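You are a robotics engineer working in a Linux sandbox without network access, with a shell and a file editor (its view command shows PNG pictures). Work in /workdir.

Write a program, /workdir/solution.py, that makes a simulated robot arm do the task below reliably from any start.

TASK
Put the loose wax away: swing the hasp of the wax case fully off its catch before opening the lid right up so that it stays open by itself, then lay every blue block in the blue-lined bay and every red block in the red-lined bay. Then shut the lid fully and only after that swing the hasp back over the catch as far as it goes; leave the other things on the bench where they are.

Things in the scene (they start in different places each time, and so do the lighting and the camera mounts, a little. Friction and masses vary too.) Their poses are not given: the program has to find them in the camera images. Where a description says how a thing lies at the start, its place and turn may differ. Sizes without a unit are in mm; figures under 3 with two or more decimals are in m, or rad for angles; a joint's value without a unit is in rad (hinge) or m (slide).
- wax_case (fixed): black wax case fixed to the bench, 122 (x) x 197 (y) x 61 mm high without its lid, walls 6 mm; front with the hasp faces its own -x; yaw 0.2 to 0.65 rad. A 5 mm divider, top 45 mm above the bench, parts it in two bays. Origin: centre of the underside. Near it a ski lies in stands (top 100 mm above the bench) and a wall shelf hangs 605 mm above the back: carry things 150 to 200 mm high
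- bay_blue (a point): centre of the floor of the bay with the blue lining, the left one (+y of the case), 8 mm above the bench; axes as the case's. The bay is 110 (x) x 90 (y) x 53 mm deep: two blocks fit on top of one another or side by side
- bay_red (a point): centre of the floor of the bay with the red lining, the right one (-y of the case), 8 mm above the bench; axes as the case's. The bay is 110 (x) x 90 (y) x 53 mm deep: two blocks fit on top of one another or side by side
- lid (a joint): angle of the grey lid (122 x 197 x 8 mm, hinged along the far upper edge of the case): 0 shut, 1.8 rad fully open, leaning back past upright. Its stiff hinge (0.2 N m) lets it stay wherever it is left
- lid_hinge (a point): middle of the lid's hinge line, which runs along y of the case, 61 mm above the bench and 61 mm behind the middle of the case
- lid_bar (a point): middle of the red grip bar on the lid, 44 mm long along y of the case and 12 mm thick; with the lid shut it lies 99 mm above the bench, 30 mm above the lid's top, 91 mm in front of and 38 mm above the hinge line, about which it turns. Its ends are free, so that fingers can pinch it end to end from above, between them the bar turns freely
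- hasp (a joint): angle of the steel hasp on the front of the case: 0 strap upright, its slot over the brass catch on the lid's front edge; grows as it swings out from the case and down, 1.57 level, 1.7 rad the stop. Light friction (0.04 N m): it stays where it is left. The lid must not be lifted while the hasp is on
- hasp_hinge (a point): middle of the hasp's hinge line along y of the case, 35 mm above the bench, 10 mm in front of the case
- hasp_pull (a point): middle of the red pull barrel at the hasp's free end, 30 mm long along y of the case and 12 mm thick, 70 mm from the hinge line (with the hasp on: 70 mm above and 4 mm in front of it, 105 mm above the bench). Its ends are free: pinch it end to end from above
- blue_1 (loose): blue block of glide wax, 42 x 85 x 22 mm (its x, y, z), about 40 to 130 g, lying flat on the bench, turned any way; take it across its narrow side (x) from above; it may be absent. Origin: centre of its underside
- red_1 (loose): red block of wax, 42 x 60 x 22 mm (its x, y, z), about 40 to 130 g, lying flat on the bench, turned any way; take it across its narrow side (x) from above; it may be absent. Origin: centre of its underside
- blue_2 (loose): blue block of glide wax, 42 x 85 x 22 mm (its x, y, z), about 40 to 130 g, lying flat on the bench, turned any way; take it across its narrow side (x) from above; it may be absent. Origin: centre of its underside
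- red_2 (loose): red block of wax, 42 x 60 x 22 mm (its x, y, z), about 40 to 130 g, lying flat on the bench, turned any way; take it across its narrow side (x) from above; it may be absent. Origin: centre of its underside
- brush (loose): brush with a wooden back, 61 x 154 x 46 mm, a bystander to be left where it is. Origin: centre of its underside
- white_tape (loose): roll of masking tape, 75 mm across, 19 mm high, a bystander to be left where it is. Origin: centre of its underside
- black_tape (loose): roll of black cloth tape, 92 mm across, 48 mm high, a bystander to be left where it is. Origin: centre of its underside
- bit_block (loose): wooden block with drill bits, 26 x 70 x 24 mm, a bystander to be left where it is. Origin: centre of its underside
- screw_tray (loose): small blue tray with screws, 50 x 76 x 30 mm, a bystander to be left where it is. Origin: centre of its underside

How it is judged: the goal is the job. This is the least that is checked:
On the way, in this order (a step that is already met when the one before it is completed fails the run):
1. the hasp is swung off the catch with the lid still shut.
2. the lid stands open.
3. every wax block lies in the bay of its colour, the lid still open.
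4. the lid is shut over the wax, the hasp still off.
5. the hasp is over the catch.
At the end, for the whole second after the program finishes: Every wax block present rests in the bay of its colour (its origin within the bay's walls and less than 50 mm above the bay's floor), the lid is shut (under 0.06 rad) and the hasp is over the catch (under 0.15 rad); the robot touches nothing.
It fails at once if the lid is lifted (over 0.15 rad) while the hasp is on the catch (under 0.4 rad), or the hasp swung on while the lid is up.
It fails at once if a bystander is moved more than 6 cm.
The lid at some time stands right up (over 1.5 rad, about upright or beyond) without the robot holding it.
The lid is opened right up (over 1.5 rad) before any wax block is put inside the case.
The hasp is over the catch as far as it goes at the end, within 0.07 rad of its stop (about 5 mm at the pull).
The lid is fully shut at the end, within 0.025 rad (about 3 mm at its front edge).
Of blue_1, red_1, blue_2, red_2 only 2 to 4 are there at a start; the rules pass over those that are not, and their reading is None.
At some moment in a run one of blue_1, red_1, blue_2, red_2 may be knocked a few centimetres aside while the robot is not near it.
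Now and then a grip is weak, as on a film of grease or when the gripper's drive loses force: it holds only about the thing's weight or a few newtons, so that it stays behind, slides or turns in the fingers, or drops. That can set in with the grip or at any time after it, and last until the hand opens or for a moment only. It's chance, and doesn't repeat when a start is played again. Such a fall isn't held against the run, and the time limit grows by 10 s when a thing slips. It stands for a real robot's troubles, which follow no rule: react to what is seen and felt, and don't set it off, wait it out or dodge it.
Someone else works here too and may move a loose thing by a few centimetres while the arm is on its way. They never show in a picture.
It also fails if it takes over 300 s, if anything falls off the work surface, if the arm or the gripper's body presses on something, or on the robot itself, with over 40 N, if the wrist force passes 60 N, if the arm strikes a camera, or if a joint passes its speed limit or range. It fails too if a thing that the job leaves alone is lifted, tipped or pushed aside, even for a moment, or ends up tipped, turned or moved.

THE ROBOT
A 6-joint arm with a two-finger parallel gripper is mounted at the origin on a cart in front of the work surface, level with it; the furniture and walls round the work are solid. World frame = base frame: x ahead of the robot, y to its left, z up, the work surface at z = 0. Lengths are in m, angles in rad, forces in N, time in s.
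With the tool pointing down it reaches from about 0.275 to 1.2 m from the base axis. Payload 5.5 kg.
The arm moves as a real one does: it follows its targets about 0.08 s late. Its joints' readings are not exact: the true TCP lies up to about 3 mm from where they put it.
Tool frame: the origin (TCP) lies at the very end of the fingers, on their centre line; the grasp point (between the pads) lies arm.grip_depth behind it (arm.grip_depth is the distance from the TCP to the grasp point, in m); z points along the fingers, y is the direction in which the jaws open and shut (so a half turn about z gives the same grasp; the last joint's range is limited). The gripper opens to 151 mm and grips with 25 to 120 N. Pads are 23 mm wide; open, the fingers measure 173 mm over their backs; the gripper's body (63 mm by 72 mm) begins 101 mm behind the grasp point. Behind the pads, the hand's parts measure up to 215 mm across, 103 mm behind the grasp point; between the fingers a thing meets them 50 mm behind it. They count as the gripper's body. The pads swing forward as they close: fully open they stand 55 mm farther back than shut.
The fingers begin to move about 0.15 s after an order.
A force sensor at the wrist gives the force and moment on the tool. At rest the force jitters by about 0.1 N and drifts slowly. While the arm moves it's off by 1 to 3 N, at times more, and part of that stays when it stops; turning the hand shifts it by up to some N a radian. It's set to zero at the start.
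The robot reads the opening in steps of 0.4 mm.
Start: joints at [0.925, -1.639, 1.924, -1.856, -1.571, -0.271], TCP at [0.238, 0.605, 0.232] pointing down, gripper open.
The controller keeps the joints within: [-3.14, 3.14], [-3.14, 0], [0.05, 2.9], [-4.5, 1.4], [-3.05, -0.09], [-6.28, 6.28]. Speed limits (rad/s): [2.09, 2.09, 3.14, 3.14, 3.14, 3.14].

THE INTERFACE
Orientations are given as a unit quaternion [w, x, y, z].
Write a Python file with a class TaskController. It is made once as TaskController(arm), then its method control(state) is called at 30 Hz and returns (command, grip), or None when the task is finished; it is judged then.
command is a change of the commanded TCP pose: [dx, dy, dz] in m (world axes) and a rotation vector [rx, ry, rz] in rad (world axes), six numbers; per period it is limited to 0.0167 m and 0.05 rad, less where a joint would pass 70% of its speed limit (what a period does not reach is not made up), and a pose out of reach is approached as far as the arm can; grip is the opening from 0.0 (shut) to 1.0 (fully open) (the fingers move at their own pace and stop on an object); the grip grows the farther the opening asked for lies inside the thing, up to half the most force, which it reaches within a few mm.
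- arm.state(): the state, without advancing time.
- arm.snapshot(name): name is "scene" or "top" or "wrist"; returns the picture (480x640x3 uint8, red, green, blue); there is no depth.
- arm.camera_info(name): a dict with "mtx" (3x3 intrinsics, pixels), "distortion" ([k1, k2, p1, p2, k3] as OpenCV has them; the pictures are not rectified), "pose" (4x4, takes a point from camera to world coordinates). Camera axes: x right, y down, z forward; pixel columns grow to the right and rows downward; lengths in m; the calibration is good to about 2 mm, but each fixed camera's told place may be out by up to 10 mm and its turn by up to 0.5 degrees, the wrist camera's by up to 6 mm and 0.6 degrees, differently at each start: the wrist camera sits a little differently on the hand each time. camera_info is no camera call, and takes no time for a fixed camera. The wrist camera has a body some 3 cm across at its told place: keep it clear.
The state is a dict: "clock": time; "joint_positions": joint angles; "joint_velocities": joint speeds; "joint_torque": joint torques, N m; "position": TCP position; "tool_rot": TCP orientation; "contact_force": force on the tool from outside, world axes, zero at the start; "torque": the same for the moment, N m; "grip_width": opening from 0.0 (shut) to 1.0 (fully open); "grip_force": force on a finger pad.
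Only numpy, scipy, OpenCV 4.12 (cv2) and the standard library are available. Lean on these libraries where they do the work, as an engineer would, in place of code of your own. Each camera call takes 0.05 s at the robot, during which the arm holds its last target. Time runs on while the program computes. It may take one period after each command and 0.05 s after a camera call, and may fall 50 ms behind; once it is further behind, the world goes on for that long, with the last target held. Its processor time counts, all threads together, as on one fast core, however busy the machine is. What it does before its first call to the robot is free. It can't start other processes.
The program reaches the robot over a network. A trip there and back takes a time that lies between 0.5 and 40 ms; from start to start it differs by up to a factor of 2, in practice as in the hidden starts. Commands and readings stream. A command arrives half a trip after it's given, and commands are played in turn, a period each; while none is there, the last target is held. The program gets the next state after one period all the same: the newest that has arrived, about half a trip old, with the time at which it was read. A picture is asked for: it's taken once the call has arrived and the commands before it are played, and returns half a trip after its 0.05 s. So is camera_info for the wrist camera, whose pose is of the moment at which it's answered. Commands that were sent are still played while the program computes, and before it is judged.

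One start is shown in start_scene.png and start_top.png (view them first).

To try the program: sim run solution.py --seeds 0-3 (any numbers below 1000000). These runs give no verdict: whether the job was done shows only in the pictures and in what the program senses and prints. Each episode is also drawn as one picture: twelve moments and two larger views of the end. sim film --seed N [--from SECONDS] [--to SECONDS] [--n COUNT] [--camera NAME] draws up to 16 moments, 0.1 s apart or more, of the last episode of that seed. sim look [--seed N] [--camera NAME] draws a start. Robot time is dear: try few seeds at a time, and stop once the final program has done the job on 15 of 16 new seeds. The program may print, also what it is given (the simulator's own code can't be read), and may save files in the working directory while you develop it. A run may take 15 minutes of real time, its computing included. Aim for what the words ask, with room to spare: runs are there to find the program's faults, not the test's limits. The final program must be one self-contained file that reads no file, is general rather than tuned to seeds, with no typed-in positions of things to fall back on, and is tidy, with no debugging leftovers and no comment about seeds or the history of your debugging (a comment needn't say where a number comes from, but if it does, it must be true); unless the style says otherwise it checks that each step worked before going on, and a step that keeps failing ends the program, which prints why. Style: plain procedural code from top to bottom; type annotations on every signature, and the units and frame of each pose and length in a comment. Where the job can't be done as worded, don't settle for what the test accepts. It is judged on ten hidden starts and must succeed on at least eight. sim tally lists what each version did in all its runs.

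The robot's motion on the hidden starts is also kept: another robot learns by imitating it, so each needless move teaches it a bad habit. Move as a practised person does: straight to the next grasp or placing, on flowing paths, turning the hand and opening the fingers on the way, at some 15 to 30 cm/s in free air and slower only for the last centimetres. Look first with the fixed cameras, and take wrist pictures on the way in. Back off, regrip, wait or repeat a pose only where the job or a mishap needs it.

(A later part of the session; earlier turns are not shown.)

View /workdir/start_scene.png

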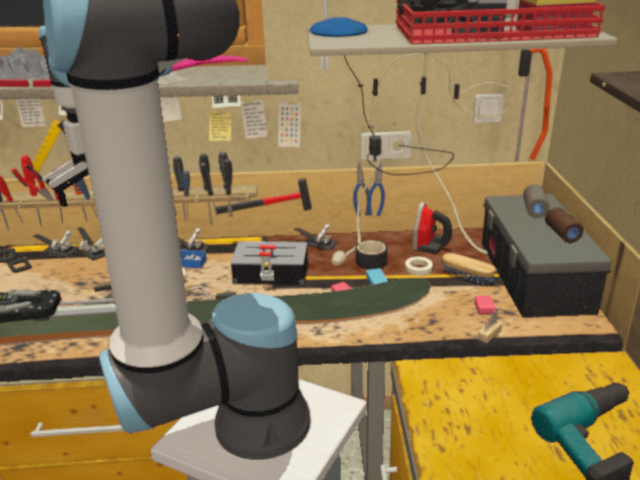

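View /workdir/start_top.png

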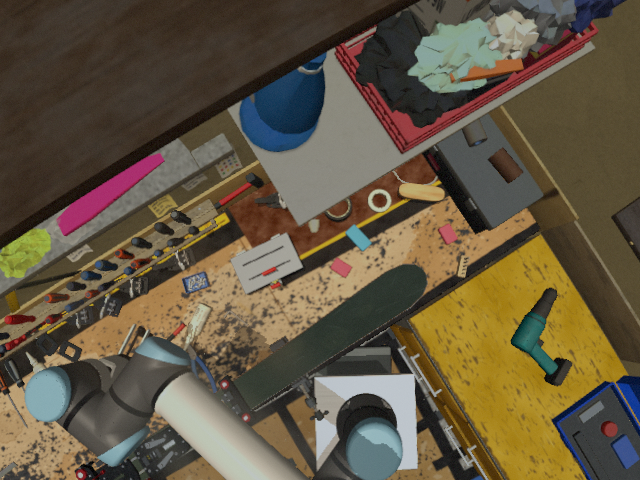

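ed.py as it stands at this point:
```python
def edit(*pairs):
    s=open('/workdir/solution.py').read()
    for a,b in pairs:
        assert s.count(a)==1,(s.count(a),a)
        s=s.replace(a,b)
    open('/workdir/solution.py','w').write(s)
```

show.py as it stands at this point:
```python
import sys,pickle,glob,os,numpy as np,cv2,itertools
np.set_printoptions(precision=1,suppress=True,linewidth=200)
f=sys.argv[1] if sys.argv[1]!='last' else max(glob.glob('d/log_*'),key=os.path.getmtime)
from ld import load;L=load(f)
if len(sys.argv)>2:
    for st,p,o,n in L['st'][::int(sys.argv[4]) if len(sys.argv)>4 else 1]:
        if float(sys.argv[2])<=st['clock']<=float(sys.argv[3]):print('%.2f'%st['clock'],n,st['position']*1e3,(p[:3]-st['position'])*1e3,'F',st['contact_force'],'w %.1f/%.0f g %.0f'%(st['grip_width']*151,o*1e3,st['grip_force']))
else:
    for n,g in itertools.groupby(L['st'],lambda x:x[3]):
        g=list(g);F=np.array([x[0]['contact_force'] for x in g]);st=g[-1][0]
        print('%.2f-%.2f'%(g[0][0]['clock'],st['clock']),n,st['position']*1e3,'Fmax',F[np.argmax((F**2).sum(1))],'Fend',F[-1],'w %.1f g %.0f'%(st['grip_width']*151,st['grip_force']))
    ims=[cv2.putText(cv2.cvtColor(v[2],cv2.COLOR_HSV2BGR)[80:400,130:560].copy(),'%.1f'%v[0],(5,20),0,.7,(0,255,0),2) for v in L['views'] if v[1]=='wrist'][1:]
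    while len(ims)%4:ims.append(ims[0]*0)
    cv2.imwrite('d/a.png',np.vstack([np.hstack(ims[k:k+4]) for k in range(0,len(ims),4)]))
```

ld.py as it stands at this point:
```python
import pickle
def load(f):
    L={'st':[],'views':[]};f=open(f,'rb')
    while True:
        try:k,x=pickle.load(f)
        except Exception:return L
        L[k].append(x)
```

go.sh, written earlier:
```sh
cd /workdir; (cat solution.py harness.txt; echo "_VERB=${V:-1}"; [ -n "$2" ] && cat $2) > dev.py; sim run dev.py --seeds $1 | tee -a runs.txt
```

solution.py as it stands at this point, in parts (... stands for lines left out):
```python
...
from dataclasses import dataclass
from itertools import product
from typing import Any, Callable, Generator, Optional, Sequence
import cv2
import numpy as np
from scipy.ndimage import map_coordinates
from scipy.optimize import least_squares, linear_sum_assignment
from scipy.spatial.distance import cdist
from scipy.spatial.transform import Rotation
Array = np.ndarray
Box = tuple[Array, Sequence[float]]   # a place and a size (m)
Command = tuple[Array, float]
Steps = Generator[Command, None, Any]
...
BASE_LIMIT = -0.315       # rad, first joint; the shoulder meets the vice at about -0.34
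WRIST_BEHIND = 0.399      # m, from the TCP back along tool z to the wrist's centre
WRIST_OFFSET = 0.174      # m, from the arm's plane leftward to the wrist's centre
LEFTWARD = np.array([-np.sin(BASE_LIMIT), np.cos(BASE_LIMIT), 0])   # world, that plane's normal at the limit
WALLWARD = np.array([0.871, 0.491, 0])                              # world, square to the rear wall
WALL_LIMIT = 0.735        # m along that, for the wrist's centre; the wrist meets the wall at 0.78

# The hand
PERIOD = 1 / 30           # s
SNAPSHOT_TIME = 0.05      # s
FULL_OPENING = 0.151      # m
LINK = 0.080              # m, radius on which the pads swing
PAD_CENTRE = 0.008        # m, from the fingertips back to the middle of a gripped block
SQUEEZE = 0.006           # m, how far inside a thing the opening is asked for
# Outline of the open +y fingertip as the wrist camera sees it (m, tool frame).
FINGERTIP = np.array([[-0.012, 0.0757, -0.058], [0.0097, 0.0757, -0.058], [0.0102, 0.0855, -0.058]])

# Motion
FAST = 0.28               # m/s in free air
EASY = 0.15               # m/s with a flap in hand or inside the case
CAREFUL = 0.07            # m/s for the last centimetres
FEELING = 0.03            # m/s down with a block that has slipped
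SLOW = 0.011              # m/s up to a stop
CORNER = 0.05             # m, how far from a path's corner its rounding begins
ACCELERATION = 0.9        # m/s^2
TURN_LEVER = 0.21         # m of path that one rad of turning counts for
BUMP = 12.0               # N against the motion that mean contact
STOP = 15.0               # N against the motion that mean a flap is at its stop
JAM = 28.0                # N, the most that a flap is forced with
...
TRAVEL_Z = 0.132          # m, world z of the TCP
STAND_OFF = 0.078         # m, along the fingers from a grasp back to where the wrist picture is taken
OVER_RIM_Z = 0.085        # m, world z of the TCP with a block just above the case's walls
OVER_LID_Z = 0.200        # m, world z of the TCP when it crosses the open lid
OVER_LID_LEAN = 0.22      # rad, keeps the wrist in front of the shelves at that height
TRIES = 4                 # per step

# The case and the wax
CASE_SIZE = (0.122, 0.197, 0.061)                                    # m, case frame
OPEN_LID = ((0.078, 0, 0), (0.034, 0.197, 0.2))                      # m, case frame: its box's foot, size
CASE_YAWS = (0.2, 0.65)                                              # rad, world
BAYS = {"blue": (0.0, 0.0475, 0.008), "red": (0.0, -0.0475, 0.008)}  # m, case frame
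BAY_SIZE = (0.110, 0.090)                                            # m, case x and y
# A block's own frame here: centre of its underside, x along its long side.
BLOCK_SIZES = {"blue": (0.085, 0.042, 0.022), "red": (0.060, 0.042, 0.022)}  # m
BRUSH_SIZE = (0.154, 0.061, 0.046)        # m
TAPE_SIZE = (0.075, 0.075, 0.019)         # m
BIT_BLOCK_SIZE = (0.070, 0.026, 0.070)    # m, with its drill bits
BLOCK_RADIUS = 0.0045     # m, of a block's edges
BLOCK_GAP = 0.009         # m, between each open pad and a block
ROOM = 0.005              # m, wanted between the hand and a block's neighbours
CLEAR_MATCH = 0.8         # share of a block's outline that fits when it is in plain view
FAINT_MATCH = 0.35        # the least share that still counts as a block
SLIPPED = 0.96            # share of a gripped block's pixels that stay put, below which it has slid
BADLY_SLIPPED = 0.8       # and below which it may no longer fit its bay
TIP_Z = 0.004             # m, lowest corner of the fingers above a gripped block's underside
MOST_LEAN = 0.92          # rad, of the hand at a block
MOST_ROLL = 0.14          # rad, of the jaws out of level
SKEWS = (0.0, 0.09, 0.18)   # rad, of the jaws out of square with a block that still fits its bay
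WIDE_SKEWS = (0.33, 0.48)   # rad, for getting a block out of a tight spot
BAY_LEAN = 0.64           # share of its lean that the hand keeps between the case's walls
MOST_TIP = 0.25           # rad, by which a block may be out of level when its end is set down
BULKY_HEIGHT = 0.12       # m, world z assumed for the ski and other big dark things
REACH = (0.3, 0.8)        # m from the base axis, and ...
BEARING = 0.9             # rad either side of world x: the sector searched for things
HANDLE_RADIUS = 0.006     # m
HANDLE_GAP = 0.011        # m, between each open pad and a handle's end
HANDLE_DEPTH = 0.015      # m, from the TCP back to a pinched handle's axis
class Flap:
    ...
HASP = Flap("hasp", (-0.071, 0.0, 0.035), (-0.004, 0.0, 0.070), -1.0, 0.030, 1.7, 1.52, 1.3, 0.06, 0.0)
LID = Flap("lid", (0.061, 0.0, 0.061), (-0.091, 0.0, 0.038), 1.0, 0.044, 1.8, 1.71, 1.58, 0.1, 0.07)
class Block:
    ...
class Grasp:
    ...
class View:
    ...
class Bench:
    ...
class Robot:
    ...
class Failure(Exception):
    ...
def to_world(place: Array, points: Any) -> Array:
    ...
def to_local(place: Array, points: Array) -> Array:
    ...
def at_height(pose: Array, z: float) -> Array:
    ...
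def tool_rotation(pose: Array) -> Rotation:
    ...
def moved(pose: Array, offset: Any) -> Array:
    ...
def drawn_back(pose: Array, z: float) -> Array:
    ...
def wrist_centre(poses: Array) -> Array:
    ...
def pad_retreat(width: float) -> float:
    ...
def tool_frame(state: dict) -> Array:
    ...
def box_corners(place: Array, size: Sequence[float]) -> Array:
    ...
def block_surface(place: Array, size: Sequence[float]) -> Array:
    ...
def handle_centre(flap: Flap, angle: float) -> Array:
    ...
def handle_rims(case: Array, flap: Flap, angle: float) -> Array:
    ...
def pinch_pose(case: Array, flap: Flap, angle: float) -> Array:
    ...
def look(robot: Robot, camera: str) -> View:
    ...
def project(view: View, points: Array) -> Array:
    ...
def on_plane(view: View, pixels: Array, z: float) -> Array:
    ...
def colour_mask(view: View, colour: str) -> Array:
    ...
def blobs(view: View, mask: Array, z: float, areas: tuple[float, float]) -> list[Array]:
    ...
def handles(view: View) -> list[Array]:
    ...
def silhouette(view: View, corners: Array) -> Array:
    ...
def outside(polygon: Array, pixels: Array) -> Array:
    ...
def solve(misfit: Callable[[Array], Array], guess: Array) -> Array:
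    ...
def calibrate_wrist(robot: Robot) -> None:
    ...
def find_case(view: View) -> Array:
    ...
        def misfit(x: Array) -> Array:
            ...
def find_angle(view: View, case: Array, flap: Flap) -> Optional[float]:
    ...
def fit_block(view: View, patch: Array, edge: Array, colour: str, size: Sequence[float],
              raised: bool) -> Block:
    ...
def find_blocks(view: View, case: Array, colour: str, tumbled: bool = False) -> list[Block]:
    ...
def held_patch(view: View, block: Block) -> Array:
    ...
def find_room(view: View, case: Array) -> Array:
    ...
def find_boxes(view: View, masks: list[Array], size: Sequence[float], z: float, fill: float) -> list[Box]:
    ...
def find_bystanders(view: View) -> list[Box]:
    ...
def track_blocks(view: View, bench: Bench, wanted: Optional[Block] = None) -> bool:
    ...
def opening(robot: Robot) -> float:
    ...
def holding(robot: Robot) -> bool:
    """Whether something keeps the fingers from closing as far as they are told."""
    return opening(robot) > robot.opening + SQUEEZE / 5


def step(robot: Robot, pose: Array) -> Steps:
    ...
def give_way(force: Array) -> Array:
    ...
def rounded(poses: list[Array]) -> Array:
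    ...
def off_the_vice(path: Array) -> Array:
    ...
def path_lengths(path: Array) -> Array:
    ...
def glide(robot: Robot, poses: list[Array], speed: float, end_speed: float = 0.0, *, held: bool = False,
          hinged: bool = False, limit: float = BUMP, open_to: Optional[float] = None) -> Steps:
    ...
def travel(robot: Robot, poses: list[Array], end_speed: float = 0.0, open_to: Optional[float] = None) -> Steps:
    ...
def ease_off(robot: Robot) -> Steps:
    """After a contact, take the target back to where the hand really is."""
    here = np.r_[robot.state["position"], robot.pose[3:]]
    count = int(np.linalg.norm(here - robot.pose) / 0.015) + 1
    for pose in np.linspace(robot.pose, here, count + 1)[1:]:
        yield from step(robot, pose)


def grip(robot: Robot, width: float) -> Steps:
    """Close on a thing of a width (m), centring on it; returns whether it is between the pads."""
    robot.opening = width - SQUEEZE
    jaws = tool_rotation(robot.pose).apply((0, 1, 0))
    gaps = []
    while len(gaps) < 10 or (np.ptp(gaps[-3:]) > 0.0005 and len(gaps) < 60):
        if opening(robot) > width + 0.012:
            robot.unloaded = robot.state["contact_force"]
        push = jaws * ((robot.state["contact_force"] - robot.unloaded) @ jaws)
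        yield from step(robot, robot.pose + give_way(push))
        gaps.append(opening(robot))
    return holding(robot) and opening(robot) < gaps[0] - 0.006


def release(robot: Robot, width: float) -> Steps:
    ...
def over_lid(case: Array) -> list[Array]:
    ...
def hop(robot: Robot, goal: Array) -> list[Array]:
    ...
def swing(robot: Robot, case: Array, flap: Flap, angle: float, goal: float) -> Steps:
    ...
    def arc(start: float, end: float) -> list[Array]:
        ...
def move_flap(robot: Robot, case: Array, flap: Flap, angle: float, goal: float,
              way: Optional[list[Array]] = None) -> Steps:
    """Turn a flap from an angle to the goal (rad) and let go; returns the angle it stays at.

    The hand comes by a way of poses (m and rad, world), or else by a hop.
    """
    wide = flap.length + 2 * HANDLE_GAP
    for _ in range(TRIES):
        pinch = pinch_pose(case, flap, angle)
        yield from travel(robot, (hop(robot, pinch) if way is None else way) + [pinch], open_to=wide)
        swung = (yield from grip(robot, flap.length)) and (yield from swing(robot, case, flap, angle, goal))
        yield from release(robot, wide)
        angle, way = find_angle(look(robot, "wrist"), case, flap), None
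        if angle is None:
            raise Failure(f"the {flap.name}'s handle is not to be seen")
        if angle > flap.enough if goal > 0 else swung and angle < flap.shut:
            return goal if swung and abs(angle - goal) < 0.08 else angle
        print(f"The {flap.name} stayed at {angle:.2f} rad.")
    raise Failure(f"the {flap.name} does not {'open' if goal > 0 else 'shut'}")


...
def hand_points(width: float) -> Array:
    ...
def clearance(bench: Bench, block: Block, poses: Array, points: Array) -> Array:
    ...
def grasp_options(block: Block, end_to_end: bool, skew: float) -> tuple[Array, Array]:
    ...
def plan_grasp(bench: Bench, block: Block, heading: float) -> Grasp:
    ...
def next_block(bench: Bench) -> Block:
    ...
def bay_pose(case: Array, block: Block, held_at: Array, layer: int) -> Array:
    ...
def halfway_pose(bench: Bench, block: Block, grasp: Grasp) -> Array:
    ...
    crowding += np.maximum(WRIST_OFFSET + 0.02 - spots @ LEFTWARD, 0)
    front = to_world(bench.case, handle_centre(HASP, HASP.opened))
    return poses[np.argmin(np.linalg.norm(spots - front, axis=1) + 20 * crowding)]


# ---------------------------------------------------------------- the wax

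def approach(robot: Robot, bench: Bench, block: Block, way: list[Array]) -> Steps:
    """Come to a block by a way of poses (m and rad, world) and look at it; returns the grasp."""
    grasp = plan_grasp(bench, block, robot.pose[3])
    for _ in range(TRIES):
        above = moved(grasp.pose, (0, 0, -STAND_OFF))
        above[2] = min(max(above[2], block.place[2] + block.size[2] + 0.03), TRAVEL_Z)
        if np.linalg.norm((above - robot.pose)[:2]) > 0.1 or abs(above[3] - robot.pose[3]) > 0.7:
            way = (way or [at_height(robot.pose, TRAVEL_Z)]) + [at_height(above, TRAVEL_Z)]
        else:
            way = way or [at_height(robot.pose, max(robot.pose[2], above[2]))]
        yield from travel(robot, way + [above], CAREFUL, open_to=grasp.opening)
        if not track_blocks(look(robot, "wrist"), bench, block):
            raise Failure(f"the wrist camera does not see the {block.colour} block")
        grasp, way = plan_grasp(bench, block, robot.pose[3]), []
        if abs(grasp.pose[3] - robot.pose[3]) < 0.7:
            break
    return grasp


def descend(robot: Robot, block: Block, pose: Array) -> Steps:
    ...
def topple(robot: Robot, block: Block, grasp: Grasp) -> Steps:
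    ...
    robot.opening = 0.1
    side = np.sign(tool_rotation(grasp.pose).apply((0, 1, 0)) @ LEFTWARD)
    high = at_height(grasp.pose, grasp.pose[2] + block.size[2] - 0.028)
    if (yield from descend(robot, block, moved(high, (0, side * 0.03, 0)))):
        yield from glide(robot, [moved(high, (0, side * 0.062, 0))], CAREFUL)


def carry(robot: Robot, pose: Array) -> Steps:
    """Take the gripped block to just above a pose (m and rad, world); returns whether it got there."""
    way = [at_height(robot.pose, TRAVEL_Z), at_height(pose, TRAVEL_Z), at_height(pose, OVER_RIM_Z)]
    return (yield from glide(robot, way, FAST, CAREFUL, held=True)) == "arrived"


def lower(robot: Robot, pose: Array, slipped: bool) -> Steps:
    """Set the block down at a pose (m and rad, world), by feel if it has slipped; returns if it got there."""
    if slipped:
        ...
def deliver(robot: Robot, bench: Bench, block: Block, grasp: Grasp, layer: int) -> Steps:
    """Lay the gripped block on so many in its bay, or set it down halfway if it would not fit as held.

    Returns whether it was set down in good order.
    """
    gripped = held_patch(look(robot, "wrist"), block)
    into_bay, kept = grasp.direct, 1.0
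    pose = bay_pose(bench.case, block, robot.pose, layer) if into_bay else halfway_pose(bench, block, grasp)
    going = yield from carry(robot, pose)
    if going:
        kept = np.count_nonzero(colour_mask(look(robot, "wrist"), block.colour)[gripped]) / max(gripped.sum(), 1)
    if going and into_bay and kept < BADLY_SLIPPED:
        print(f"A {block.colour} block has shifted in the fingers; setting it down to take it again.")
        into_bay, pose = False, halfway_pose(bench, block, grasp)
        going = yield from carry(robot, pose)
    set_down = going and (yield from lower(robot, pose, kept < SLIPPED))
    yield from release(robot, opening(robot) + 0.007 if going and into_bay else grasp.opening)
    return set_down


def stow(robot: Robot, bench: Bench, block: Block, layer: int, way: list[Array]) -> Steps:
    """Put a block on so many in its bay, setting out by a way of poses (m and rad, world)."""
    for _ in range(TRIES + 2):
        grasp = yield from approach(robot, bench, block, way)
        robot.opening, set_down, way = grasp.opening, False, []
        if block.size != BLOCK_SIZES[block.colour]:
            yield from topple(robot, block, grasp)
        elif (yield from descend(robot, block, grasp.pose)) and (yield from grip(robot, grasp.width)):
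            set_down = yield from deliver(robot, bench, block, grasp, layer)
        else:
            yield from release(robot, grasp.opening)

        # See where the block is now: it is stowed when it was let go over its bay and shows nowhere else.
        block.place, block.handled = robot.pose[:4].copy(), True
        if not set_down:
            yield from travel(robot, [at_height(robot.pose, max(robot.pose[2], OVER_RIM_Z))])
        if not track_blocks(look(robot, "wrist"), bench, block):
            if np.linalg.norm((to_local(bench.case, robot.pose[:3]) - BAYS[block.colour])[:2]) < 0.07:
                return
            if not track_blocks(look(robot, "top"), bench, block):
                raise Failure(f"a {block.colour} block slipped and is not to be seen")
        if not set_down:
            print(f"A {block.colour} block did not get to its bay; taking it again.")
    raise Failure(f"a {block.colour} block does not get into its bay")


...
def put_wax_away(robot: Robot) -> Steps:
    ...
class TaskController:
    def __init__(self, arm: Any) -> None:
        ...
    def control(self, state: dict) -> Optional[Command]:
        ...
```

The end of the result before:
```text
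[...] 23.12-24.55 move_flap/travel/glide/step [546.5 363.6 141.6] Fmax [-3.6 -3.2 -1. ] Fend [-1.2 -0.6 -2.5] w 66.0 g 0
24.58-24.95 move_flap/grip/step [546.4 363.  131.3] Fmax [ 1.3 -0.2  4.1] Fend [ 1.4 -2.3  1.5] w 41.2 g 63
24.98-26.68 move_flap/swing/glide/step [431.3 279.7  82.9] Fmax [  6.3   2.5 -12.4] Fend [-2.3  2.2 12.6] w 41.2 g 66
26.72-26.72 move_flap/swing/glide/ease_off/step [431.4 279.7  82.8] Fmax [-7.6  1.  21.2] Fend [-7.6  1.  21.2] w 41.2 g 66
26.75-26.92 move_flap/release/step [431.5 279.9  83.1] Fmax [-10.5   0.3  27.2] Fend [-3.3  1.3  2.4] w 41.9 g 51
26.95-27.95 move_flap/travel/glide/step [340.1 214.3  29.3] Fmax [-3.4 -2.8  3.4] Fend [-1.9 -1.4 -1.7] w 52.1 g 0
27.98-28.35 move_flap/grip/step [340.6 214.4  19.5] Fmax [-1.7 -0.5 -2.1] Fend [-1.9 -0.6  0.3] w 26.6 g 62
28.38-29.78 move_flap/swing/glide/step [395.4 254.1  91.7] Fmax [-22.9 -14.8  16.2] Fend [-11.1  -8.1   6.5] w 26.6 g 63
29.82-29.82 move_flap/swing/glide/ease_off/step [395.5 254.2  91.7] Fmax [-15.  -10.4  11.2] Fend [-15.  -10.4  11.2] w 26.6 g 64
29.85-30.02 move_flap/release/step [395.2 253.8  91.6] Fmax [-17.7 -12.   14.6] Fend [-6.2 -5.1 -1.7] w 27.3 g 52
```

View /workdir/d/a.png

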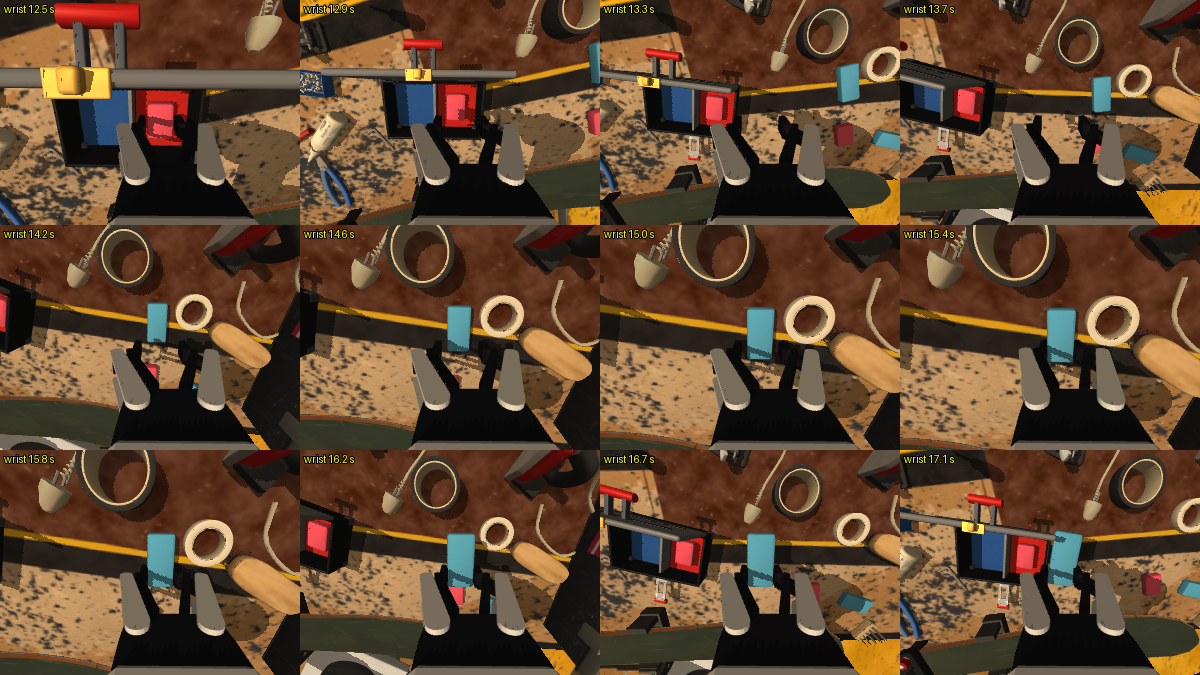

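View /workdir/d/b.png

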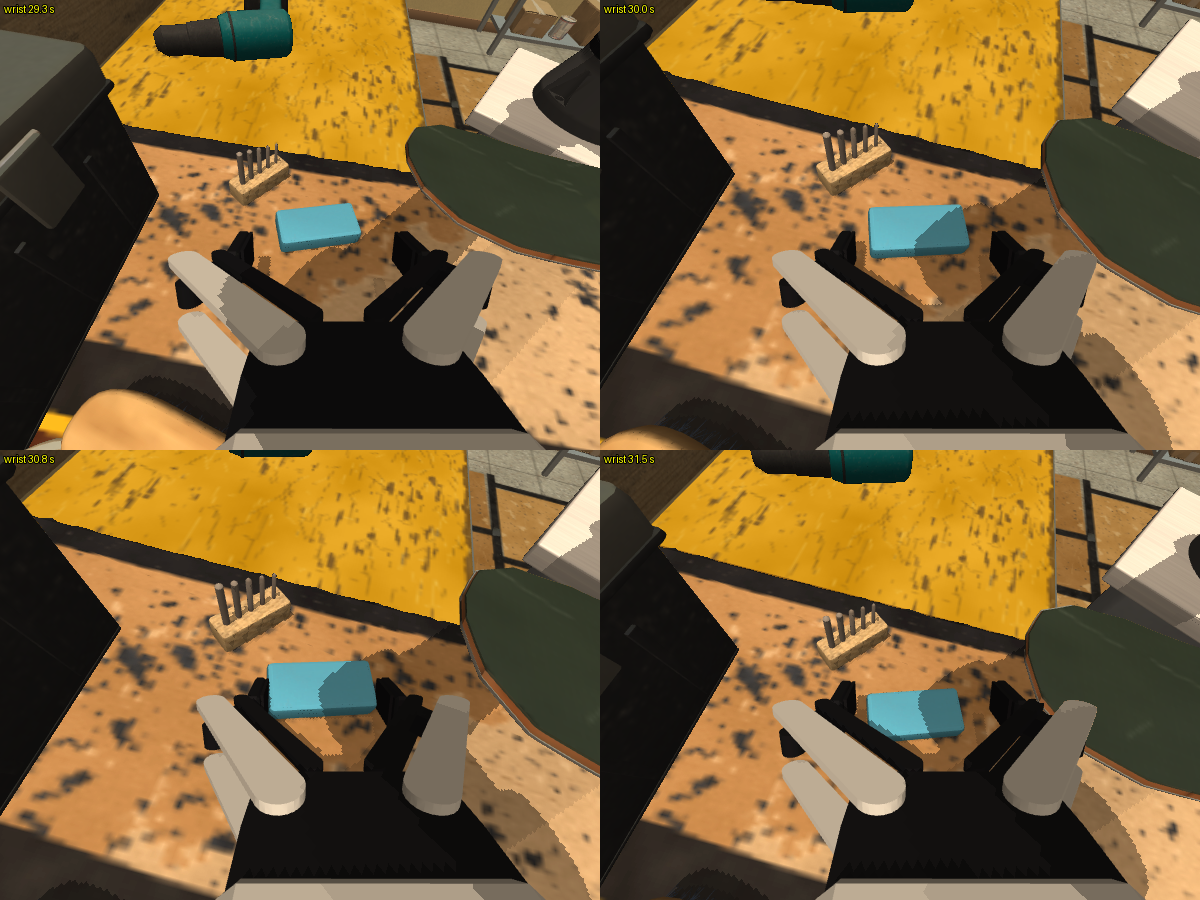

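```bash
cd /workdir; python3 - <<'E'
from ed import edit
edit(("def approach(",'''def crossing(case: Array, start: Array, goal: Array) -> list[Array]:
    """Poses at travel height from one pose to another, passing in front of the open lid (m and rad, world)."""
    way = [at_height(start, TRAVEL_Z), at_height(goal, TRAVEL_Z)]
    a, b = (to_local(case, pose[:3]) for pose in way)                  # m, case frame
    if (a[1] - LID_GATE[1]) * (b[1] - LID_GATE[1]) < 0:
        gate = way[0] + (way[1] - way[0]) * (LID_GATE[1] - a[1]) / (b[1] - a[1])
        if to_local(case, gate[:3])[0] > LID_GATE[0]:
            way.insert(1, np.r_[to_world(case, (*LID_GATE, TRAVEL_Z)), gate[3:]])
    return way


def approach('''),
("(way or [at_height(robot.pose, TRAVEL_Z)]) + [at_height(above, TRAVEL_Z)]","way[:-1] + crossing(bench.case, way[-1] if way else robot.pose, above)"),
("if np.linalg.norm((above - robot.pose)[:2]) > 0.1 or","if way or np.linalg.norm((above - robot.pose)[:2]) > 0.1 or"),
("way = way or [at_height(robot.pose, max(","way = [at_height(robot.pose, max("),
("CASE_YAWS =","LID_GATE = (-0.005, -0.15)                                           # m, case x and y: pass in front of it\nCASE_YAWS ="),
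('''def carry(robot: Robot, pose: Array) -> Steps:
    """Take the gripped block to just above a pose (m and rad, world); returns whether it got there."""
    way = [at_height(robot.pose, TRAVEL_Z), at_height(pose, TRAVEL_Z), at_height(pose, OVER_RIM_Z)]
''','''def carry(robot: Robot, case: Array, pose: Array, back_out: bool = False) -> Steps:
    """Take the gripped block to just above a pose (m and rad, world); returns whether it got there.

    From a tight spot, where it may be under the ski, the hand first backs out the way it came.
    """
    way = [moved(robot.pose, (0, 0, -STAND_OFF))] if back_out else []
    way += crossing(case, way[-1] if way else robot.pose, pose) + [at_height(pose, OVER_RIM_Z)]
'''),
("    going = yield from carry(robot, pose)\n    if going:","    going = yield from carry(robot, bench.case, pose, back_out=not grasp.roomy)\n    if going:"),
("carry(robot, pose)","carry(robot, bench.case, pose)"),
("""        else:
            yield from release(robot, grasp.opening)
""","""        else:
            yield from release(robot, grasp.opening)
            yield from travel(robot, [moved(grasp.pose, (0, 0, -STAND_OFF))])
"""),
("SQUEEZE = 0.006           # m, how far inside a thing the opening is asked for","SQUEEZE = 0.006           # m, how far inside a block the opening is asked for\nPINCH = 0.003             # m, the same for a handle, which has to turn between the pads"),
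("robot.opening + SQUEEZE / 5","""robot.opening + 0.001 or robot.state["grip_force"] > 3"""),
('''def grip(robot: Robot, width: float) -> Steps:
    """Close on a thing of a width (m), centring on it; returns whether it is between the pads."""
    robot.opening = width - SQUEEZE''','''def grip(robot: Robot, width: float) -> Steps:
    """Close towards a width (m), centring on the thing; returns whether it is between the pads."""
    robot.opening = width'''),
("grip(robot, flap.length))","grip(robot, flap.length - PINCH))"),
("grip(robot, grasp.width))","grip(robot, grasp.width - SQUEEZE))"),
)
E
V=0 bash go.sh 2,9;  for f in $(ls -t d/log*|head -2); do python3 show.py $f | grep -E "swing|flap/grip|release|approach"; done
```

```text
seed 2: ran (40.62 s, 0.18 s of it while the program computed)
  peaks (forces smoothed over 0.04 s; joint_speed as a share of its limit): {'wrist_N': 29.11, 'joint_speed': 0.48}; upsets: ['blue_1 was moved 19 mm at 8.3 s']
  printed:
    /workdir/d/log_20497664962.pkl
    0.01 find_case [0.4743 0.2916 0.     0.2499]
    1.75 find_case [0.463  0.2869 0.     0.2371]
    3.58 find_angle ('hasp', 1.49)
    6.44 find_angle ('lid', 1.68)
    35.68 find_angle ('lid', np.float64(0.0))
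    38.81 find_angle ('hasp', 0.01)
seed 9: stopped at 45.88 s: the force at the wrist passed 60 N (45.88 s, 0.41 s of it while the program computed)
  peaks (forces smoothed over 0.04 s; joint_speed as a share of its limit): {'wrist_N': 86.9, 'joint_speed': 0.54}; upsets: ['blue_1 was moved 22 mm at 15.2 s', 'red_2 knocked at 45.5 s']
  printed:
    /workdir/d/log_20497665150.pkl
    0.01 find_case [0.5408 0.3408 0.     0.5433]
    1.82 find_case [0.5283 0.3355 0.     0.5459]
    3.68 find_angle ('hasp', 1.51)
    6.58 find_angle ('lid', 1.67)
    A blue block did not get to its bay; taking it again.
    28.28 plan_grasp [ 0.498 -0.23   0.009 -2.383  0.867 -0.14 ] w85 False False
    28.28 plan_grasp [ 0.498 -0.23   0.009 -2.383  0.867 -0.14 ] w85 False False
    31.77 plan_grasp [ 0.505 -0.22   0.008 -2.294  0.755 -0.14 ] w85 False False
    33.09 halfway_pose [ 0.468  0.088  0.008 -1.025  0.755 -0.14 ]
    A blue block did not get to its bay; taking it again.
    35.99 halfway_pose [ 0.502  0.109 -0.003 -1.025  0.387  0.   ]
seed 2 drawn, picture: /workdir/pics/film_19_2.png
seed 9 drawn, picture: /workdir/pics/film_19_9.png
2 run
2.25-2.62 move_flap/grip/step [464.5 296.8  90.4] Fmax [-3.2  0.7 10.4] Fend [-3.1  0.1  5.5] w 28.1 g 38
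2.65-3.45 move_flap/swing/glide/step [410.9 264.1  27.3] Fmax [ 14.1   6.6 -20.3] Fend [6.3 6.5 1.9] w 28.1 g 39
3.48-3.65 move_flap/release/step [410.7 264.   19.2] Fmax [9.3 7.5 2.4] Fend [6.8 6.5 3.1] w 28.8 g 29
4.71-5.08 move_flap/grip/step [502.6 320.1  84.3] Fmax [-12.   -3.8  16.6] Fend [-8.1 -1.7 10.9] w 42.3 g 42
5.11-6.31 move_flap/swing/glide/step [615.8 389.1 137.1] Fmax [-12.6  -7.2   4.8] Fend [-4.2  0.7  8.6] w 42.3 g 44
6.34-6.54 move_flap/release/step [623.5 393.2 132.4] Fmax [-26.  -13.4  34. ] Fend [  3.  -32.7   2.6] w 47.0 g 18
6.58-8.99 stow/approach/travel/glide/step [504.5  41.1  92.7] Fmax [-12.3  -9.3 -17.8] Fend [-3.3 -1.8 -2.3] w 60.1 g 0
12.88-13.04 stow/deliver/release/step [550.8 298.3  10.5] Fmax [-2.  -1.6  2.2] Fend [-0.9 -1.4 -0.7] w 40.1 g 47
13.07-15.16 stow/approach/travel/glide/step [510.  -39.7  99.8] Fmax [-0.8 -3.7 -0.6] Fend [-0.8 -3.7 -0.6] w 60.1 g 0
18.98-19.14 stow/deliver/release/step [551.1 298.1  41.7] Fmax [-3.6 -1.9 14.3] Fend [-1.6 -1.9 10.4] w 40.1 g 51
19.18-21.26 stow/approach/travel/glide/step [564.6 -95.9  95.3] Fmax [-3.7 -2.3  3.3] Fend [-2.6 -1.8 -1.9] w 60.1 g 0
23.15-23.32 stow/deliver/release/step [ 573.3 -119.1   94.8] Fmax [-4.8 -1.7  3. ] Fend [-3.7 -0.7 -0. ] w 36.4 g 0
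23.35-23.70 stow/approach/travel/glide/step [ 567.7 -107.8   88.6] Fmax [-3.4 -2.1  1. ] Fend [-3.  -1.2  0.6] w 60.1 g 0
28.08-28.25 stow/deliver/release/step [508.9 374.5  23.2] Fmax [-3.4 -2.1  8.1] Fend [ 0.1 -0.3  4.7] w 40.1 g 50
28.28-31.73 stow/approach/travel/glide/step [ 547.9 -197.5   69.1] Fmax [-5.4 -0.9  2. ] Fend [-3.8  2.3 -2.4] w 106.1 g 0
33.86-34.02 stow/deliver/release/step [ 547.5 -183.1  115.1] Fmax [-3.   1.9  3.8] Fend [-3.5  2.1  0.1] w 79.5 g 0
34.06-34.67 stow/approach/travel/glide/step [ 571.3 -132.4   75.3] Fmax [-4.7  3.1  0.9] Fend [-4.7  3.1  0.9] w 103.1 g 0
38.65-38.85 stow/deliver/release/step [502.1 109.   -3.4] Fmax [-4.4 -0.8  4.1] Fend [-3.9 -0.5  0.2] w 88.2 g 0
38.88-40.74 stow/approach/travel/glide/step [497.9 116.3  91.4] Fmax [-4.5 -2.  -0.7] Fend [ 0.3 -1.  -1.9] w 60.1 g 0
44.37-44.53 stow/deliver/release/step [505.5 372.6  32.4] Fmax [-1.2 -1.6 -2.2] Fend [-0.9 -1.5 -1.1] w 40.1 g 47
2.15-2.52 move_flap/grip/step [390.4 269.7  90.4] Fmax [-2.7  3.1  9.6] Fend [-2.7  2.6  5.1] w 28.1 g 38
2.55-3.35 move_flap/swing/glide/step [328.4 254.8  27.6] Fmax [  8.9   4.9 -13.4] Fend [7. 1. 3.] w 28.1 g 38
3.38-3.55 move_flap/release/step [328.1 254.7  19.6] Fmax [9.5 2.9 2.1] Fend [6.3 1.7 2.7] w 28.8 g 28
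4.61-4.97 move_flap/grip/step [433.8 280.4  84.3] Fmax [-13.8   0.8  19.1] Fend [-10.    2.4  13.1] w 42.3 g 42
5.01-6.21 move_flap/swing/glide/step [562.5 312.  137.1] Fmax [-9.1  2.4 12.1] Fend [-3.7  2.   7.6] w 42.3 g 43
6.24-6.41 move_flap/release/step [572.  314.3 132.4] Fmax [-2.9  1.7  7.4] Fend [-2.2  1.6 -1. ] w 42.6 g 31
6.44-8.49 stow/approach/travel/glide/step [550.9  71.8  91.6] Fmax [-3.5 -2.4  0.7] Fend [ 1.4 -2.6 -2.2] w 60.1 g 0
12.01-12.21 stow/deliver/release/step [473.1 244.6  10.5] Fmax [-0.9 -0.8 -2.1] Fend [-0.7 -0.9 -0. ] w 44.5 g 0
12.24-14.28 stow/approach/travel/glide/step [633.4 -40.6  92.3] Fmax [ 2.2 -2.3  3.4] Fend [-0.2 -1.4 -2. ] w 60.1 g 0
18.56-18.73 stow/deliver/release/step [434.8 324.9  12.4] Fmax [-1.1 -0.6 -2.9] Fend [-0.8 -0.7 -0.6] w 40.1 g 47
18.76-21.04 stow/approach/travel/glide/step [531.7 -81.9  93.2] Fmax [ 0.3 -4.2  1.4] Fend [-0.4 -0.2 -0.1] w 60.1 g 0
24.76-24.93 stow/deliver/release/step [471.6 244.2  46. ] Fmax [-1.8 -0.9  4.2] Fend [-0.5 -0.8  1.5] w 40.1 g 50
24.96-27.21 stow/approach/travel/glide/step [ 553.9 -186.7   86.6] Fmax [-4.2 -1.3  1.2] Fend [-0.4 -0.1 -3.1] w 60.1 g 0
31.69-31.86 stow/deliver/release/step [458.3 330.5  48.8] Fmax [-1.2 -0.9 -1.9] Fend [-1.1 -0.7  0. ] w 40.1 g 49
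33.32-33.68 move_flap/grip/step [572.3 314.1 131.3] Fmax [-3.   8.5  4.6] Fend [-2.3  7.1  2.5] w 42.3 g 42
33.72-35.42 move_flap/swing/glide/step [434.2 280.6  83.3] Fmax [-1.3 -1.4 11.7] Fend [-1.3 -1.4 11.7] w 42.3 g 44
35.45-35.45 move_flap/swing/glide/ease_off/step [434.2 280.6  83.2] Fmax [-5.5 -2.7 19.1] Fend [-5.5 -2.7 19.1] w 42.3 g 45
35.48-35.65 move_flap/release/step [434.3 280.7  83.4] Fmax [-8.  -3.6 24.8] Fend [-1.4 -1.1  0.2] w 42.6 g 31
36.71-37.08 move_flap/grip/step [325.7 254.   19.5] Fmax [-1.9  2.1  0.9] Fend [-2.   1.4  0.6] w 28.1 g 37
37.11-38.54 move_flap/swing/glide/step [391.8 270.3  91.1] Fmax [-21.6  -5.2  18.1] Fend [-21.6  -5.2  18.1] w 28.1 g 40
38.58-38.58 move_flap/swing/glide/ease_off/step [391.9 270.3  91.2] Fmax [-23.6  -6.1  18.8] Fend [-23.6  -6.1  18.8] w 28.1 g 40
38.61-38.77 move_flap/release/step [391.4 270.2  91.1] Fmax [-24.6  -6.3  18.1] Fend [-10.   -3.1   3.3] w 28.8 g 28
```

```bash
cd /workdir; python3 show.py d/log_20497664962.pkl 37.1 38.65 2| cut -c1-150; python3 show.py d/log_20497665150.pkl 2.6 3.5 2| cut -c1-150;python3 show.py d/log_20497665150.pkl 6.2 7.1 1| cut -c1-150; python3 show.py d/log_20497665150.pkl 45.7 47 1| cut -c1-150;  python3 - <<'E'
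from ld import load;import cv2,numpy as np
L=load('d/log_20497665150.pkl');r=[cv2.cvtColor(v[2],cv2.COLOR_HSV2BGR) for v in L['views'] if v[1]=='wrist' and (1<v[0]<2 or 6<v[0]<7 or 34<v[0]<35)]
cv2.imwrite('d/a.png',np.vstack([np.hstack(r[:2]),np.hstack(r[2:4])]))
E
cp $(sim film --seed 9 --from 45.4 --to 45.88 --n 2 --camera wrist | grep -o '/workdir.*png') d/b.png
```

View /workdir/d/a.png

View /workdir/d/b.png

```text
37.14 move_flap/swing/glide/step [325.7 254.   19.6] [ 0.2 -0.1  3. ] F [-1.6  1.7  0.1] w 28.1/27 g 37
37.21 move_flap/swing/glide/step [325.7 254.   20.6] [0.9 0.  8.9] F [-0.2  2.  -3.2] w 28.1/27 g 37
37.27 move_flap/swing/glide/step [325.8 254.   24.9] [ 2.8  0.5 14.4] F [ 2.4  2.7 -6.6] w 28.1/27 g 37
37.34 move_flap/swing/glide/step [326.6 254.2  32.8] [ 5.3  1.1 15.9] F [-1.7  2.9 -5.3] w 28.1/27 g 37
37.41 move_flap/swing/glide/step [328.9 254.8  42.1] [ 7.6  1.7 15.4] F [-6.7  1.2 -3.5] w 28.1/27 g 37
37.48 move_flap/swing/glide/step [332.4 255.7  51.1] [ 9.8  2.2 14.4] F [-9.7 -1.  -1.4] w 28.1/27 g 37
37.54 move_flap/swing/glide/step [337.1 256.8  59.6] [11.8  2.7 13.2] F [-14.5  -2.1   3. ] w 28.1/27 g 38
37.61 move_flap/swing/glide/step [343.1 258.3  67.3] [13.4  3.1 11.7] F [-16.9  -2.7   7.6] w 28.1/27 g 38
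37.67 move_flap/swing/glide/step [350.3 260.1  74.4] [14.5  3.3  9.7] F [-17.3  -3.   11. ] w 28.1/27 g 39
37.74 move_flap/swing/glide/step [358.6 262.1  80.5] [15.2  3.5  7.3] F [-12.   -1.5   7.8] w 28.1/27 g 39
37.81 move_flap/swing/glide/step [367.5 264.3  85.3] [15.   3.5  4.7] F [-8.3 -0.4  6. ] w 28.1/27 g 38
37.88 move_flap/swing/glide/step [376.7 266.5  88.6] [10.3  2.3  2.2] F [-7.7 -0.7  7.4] w 28.1/27 g 38
37.94 move_flap/swing/glide/step [384.  268.3  90.3] [3.8 0.7 0.5] F [-4.8  0.6  3.3] w 28.1/27 g 38
38.01 move_flap/swing/glide/step [386.9 269.   90.7] [1.6 0.2 0.2] F [-5.5  0.3  5. ] w 28.1/27 g 38
38.08 move_flap/swing/glide/step [387.8 269.2  90.9] [1.4 0.2 0.2] F [-6.1 -0.1  5.9] w 28.1/27 g 38
38.14 move_flap/swing/glide/step [388.4 269.4  90.9] [1.4 0.2 0.2] F [-6.1 -0.3  4.7] w 28.1/27 g 38
38.21 move_flap/swing/glide/step [389.1 269.6  91. ] [1.5 0.2 0.2] F [-6.1 -0.3  4.3] w 28.1/27 g 38
38.27 move_flap/swing/glide/step [389.7 269.7  91.1] [1.5 0.2 0.2] F [-6.3 -0.8  3.9] w 28.1/27 g 38
38.34 move_flap/swing/glide/step [390.4 269.9  91.1] [1.6 0.3 0.2] F [-5.8 -0.7  4.1] w 28.1/27 g 38
38.41 move_flap/swing/glide/step [391.1 270.1  91.2] [1.6 0.3 0.2] F [-6.  -0.8  3.6] w 28.1/27 g 38
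38.48 move_flap/swing/glide/step [391.5 270.2  91.1] [1.8 0.3 0.4] F [-15.2  -3.4  12.8] w 28.1/27 g 39
38.54 move_flap/swing/glide/step [391.8 270.3  91.1] [2.1 0.4 0.8] F [-21.6  -5.2  18.1] w 28.1/27 g 40
38.61 move_flap/release/step [392.  270.3  91.2] [-0.1 -0.  -0. ] F [-24.6  -6.3  18.1] w 28.1/52 g 40
2.65 move_flap/swing/glide/step [464.5 296.8  90.4] [-1.1 -0.7 -0.5] F [-2.7  0.3  5.2] w 28.1/27 g 38
2.72 move_flap/swing/glide/step [464.3 296.7  90.4] [-5.2 -3.2 -1. ] F [-1.6  1.4  4.3] w 28.1/27 g 38
2.78 move_flap/swing/glide/step [462.1 295.3  90. ] [-10.6  -6.4  -2.5] F [ 1.9  2.9 -0.4] w 28.1/27 g 38
2.85 move_flap/swing/glide/step [456.7 292.1  88.8] [-13.1  -8.   -4.8] F [  6.7   4.9 -11.7] w 28.1/27 g 37
2.92 move_flap/swing/glide/step [448.9 287.4  86.1] [-12.8  -7.9  -7. ] F [ 10.6   6.1 -18.4] w 28.1/27 g 37
2.98 move_flap/swing/glide/step [441.2 282.8  81.9] [-11.7  -7.3  -9.2] F [ 14.1   6.6 -20.3] w 28.1/27 g 37
3.05 move_flap/swing/glide/step [434.4 278.6  76.8] [-10.8  -6.7 -11.3] F [ 13.2   6.8 -14.3] w 28.1/27 g 37
3.12 move_flap/swing/glide/step [428.3 274.8  70.5] [ -9.8  -6.  -13.1] F [ 9.5  6.8 -6.4] w 28.1/27 g 38
3.18 move_flap/swing/glide/step [422.9 271.5  63.2] [ -8.5  -5.1 -14.6] F [ 8.3  6.6 -3.3] w 28.1/27 g 38
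3.25 move_flap/swing/glide/step [418.3 268.7  55. ] [ -6.9  -4.1 -15.7] F [ 7.3  6.3 -0.7] w 28.1/27 g 38
3.32 move_flap/swing/glide/step [414.7 266.5  46. ] [ -5.1  -3.  -16.5] F [6.8 5.9 1.9] w 28.1/27 g 39
3.38 move_flap/swing/glide/step [412.2 264.9  36.6] [ -3.2  -1.8 -15.5] F [5.6 5.5 3.2] w 28.1/27 g 39
3.45 move_flap/swing/glide/step [410.9 264.1  27.3] [-1.9 -1.  -9.2] F [6.3 6.5 1.9] w 28.1/27 g 39
6.21 move_flap/swing/glide/step [603.7 381.8 141.9] [13.1  7.8 -6. ] F [-6.   0.   6.8] w 42.3/41 g 43
6.24 move_flap/swing/glide/step [607.8 384.3 140.5] [12.3  7.3 -6.4] F [-5.8 -0.3  8.2] w 42.3/41 g 43
6.28 move_flap/swing/glide/step [611.9 386.8 138.9] [10.6  6.3 -6.1] F [-4.9 -0.2  8.2] w 42.3/41 g 44
6.31 move_flap/swing/glide/step [615.8 389.1 137.1] [ 8.1  4.8 -5.1] F [-4.2  0.7  8.6] w 42.3/41 g 44
6.34 move_flap/release/step [619.1 391.2 135.3] [ 4.7  2.7 -3.4] F [-3.9  1.4  7.5] w 42.3/66 g 44
6.38 move_flap/release/step [621.7 392.8 134. ] [ 2.2  1.1 -2. ] F [-2.6  1.3  7. ] w 42.3/66 g 44
6.41 move_flap/release/step [623.1 393.6 133. ] [ 0.8  0.3 -1. ] F [-19.3  -8.9  28. ] w 42.3/66 g 56
6.44 move_flap/release/step [623.4 393.8 132.7] [ 0.4  0.1 -0.8] F [-26.  -13.4  34. ] w 42.3/66 g 60
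6.47 move_flap/release/step [623.5 393.8 132.8] [ 0.4  0.1 -0.8] F [-25.3 -13.5  32.2] w 42.3/66 g 60
6.51 move_flap/release/step [623.4 393.8 132.8] [ 0.4  0.1 -0.8] F [-19.8 -14.6  18.8] w 42.6/66 g 50
6.54 move_flap/release/step [623.5 393.2 132.4] [ 0.4  0.7 -0.4] F [  3.  -32.7   2.6] w 47.0/66 g 18
6.58 stow/approach/travel/glide/step [623.6 392.3 131.8] [0.4 1.6 1.2] F [-12.3  -6.3  -5.9] w 52.5/60 g 6
6.86 stow/approach/travel/glide/step [622.9 392.7 130.8] [1.2 1.4 4.1] F [ -5.1 -12.6  -4. ] w 66.0/60 g 5
6.89 stow/approach/travel/glide/step [622.9 392.6 131. ] [1.4 1.5 6.9] F [ -4.2 -10.4  -7.1] w 66.0/60 g 4
6.92 stow/approach/travel/glide/step [622.8 392.8 131.7] [ 1.8  1.5 10.2] F [-4.9 -6.6 -8.8] w 66.0/60 g 4
6.96 stow/approach/travel/glide/step [622.7 393.  133.2] [ 2.3  1.5 13.7] F [-6.4 -6.  -9.5] w 66.0/60 g 4
6.99 stow/approach/travel/glide/step [622.7 393.2 135.7] [ 2.7  1.5 17.2] F [-11.2  -2.5 -10.7] w 65.2/60 g 5
7.03 stow/approach/travel/glide/step [622.5 393.6 139. ] [ 3.1  1.3 20.9] F [-13.   -2.1 -15.5] w 61.2/60 g 6
7.06 stow/approach/travel/glide/step [622.3 393.6 143.1] [ 2.8  1.  24.5] F [-11.5  -8.  -18. ] w 60.1/60 g 8
7.09 stow/approach/travel/glide/step [622.2 393.4 148.3] [ 1.5  0.2 27.5] F [-12.3  -9.3 -17.8] w 60.1/60 g 8
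45.73 move_flap/travel/glide/step [615.9 388.4 191. ] [  9.7   6.2 -24.6] F [ 0.6 -0.3  2.6] w 66.0/66 g 0
45.76 move_flap/travel/glide/step [620.4 391.2 184.9] [  5.5   3.7 -26.8] F [ 1.4 -1.1  2. ] w 66.0/66 g 0
45.79 move_flap/travel/glide/step [623.5 393.1 177.5] [  2.2   1.6 -26.8] F [ 1.6 -0.7  1.1] w 66.0/66 g 0
45.83 move_flap/travel/glide/step [625.2 394.2 169.2] [ -0.    0.2 -24.8] F [0.3 1.3 0.1] w 66.0/66 g 0
45.86 move_flap/travel/glide/ease_off/step [625.9 394.6 160.9] [-0.3 -0.1 -8.2] F [-13.4 -15.1  49.3] w 66.0/66 g 36
```

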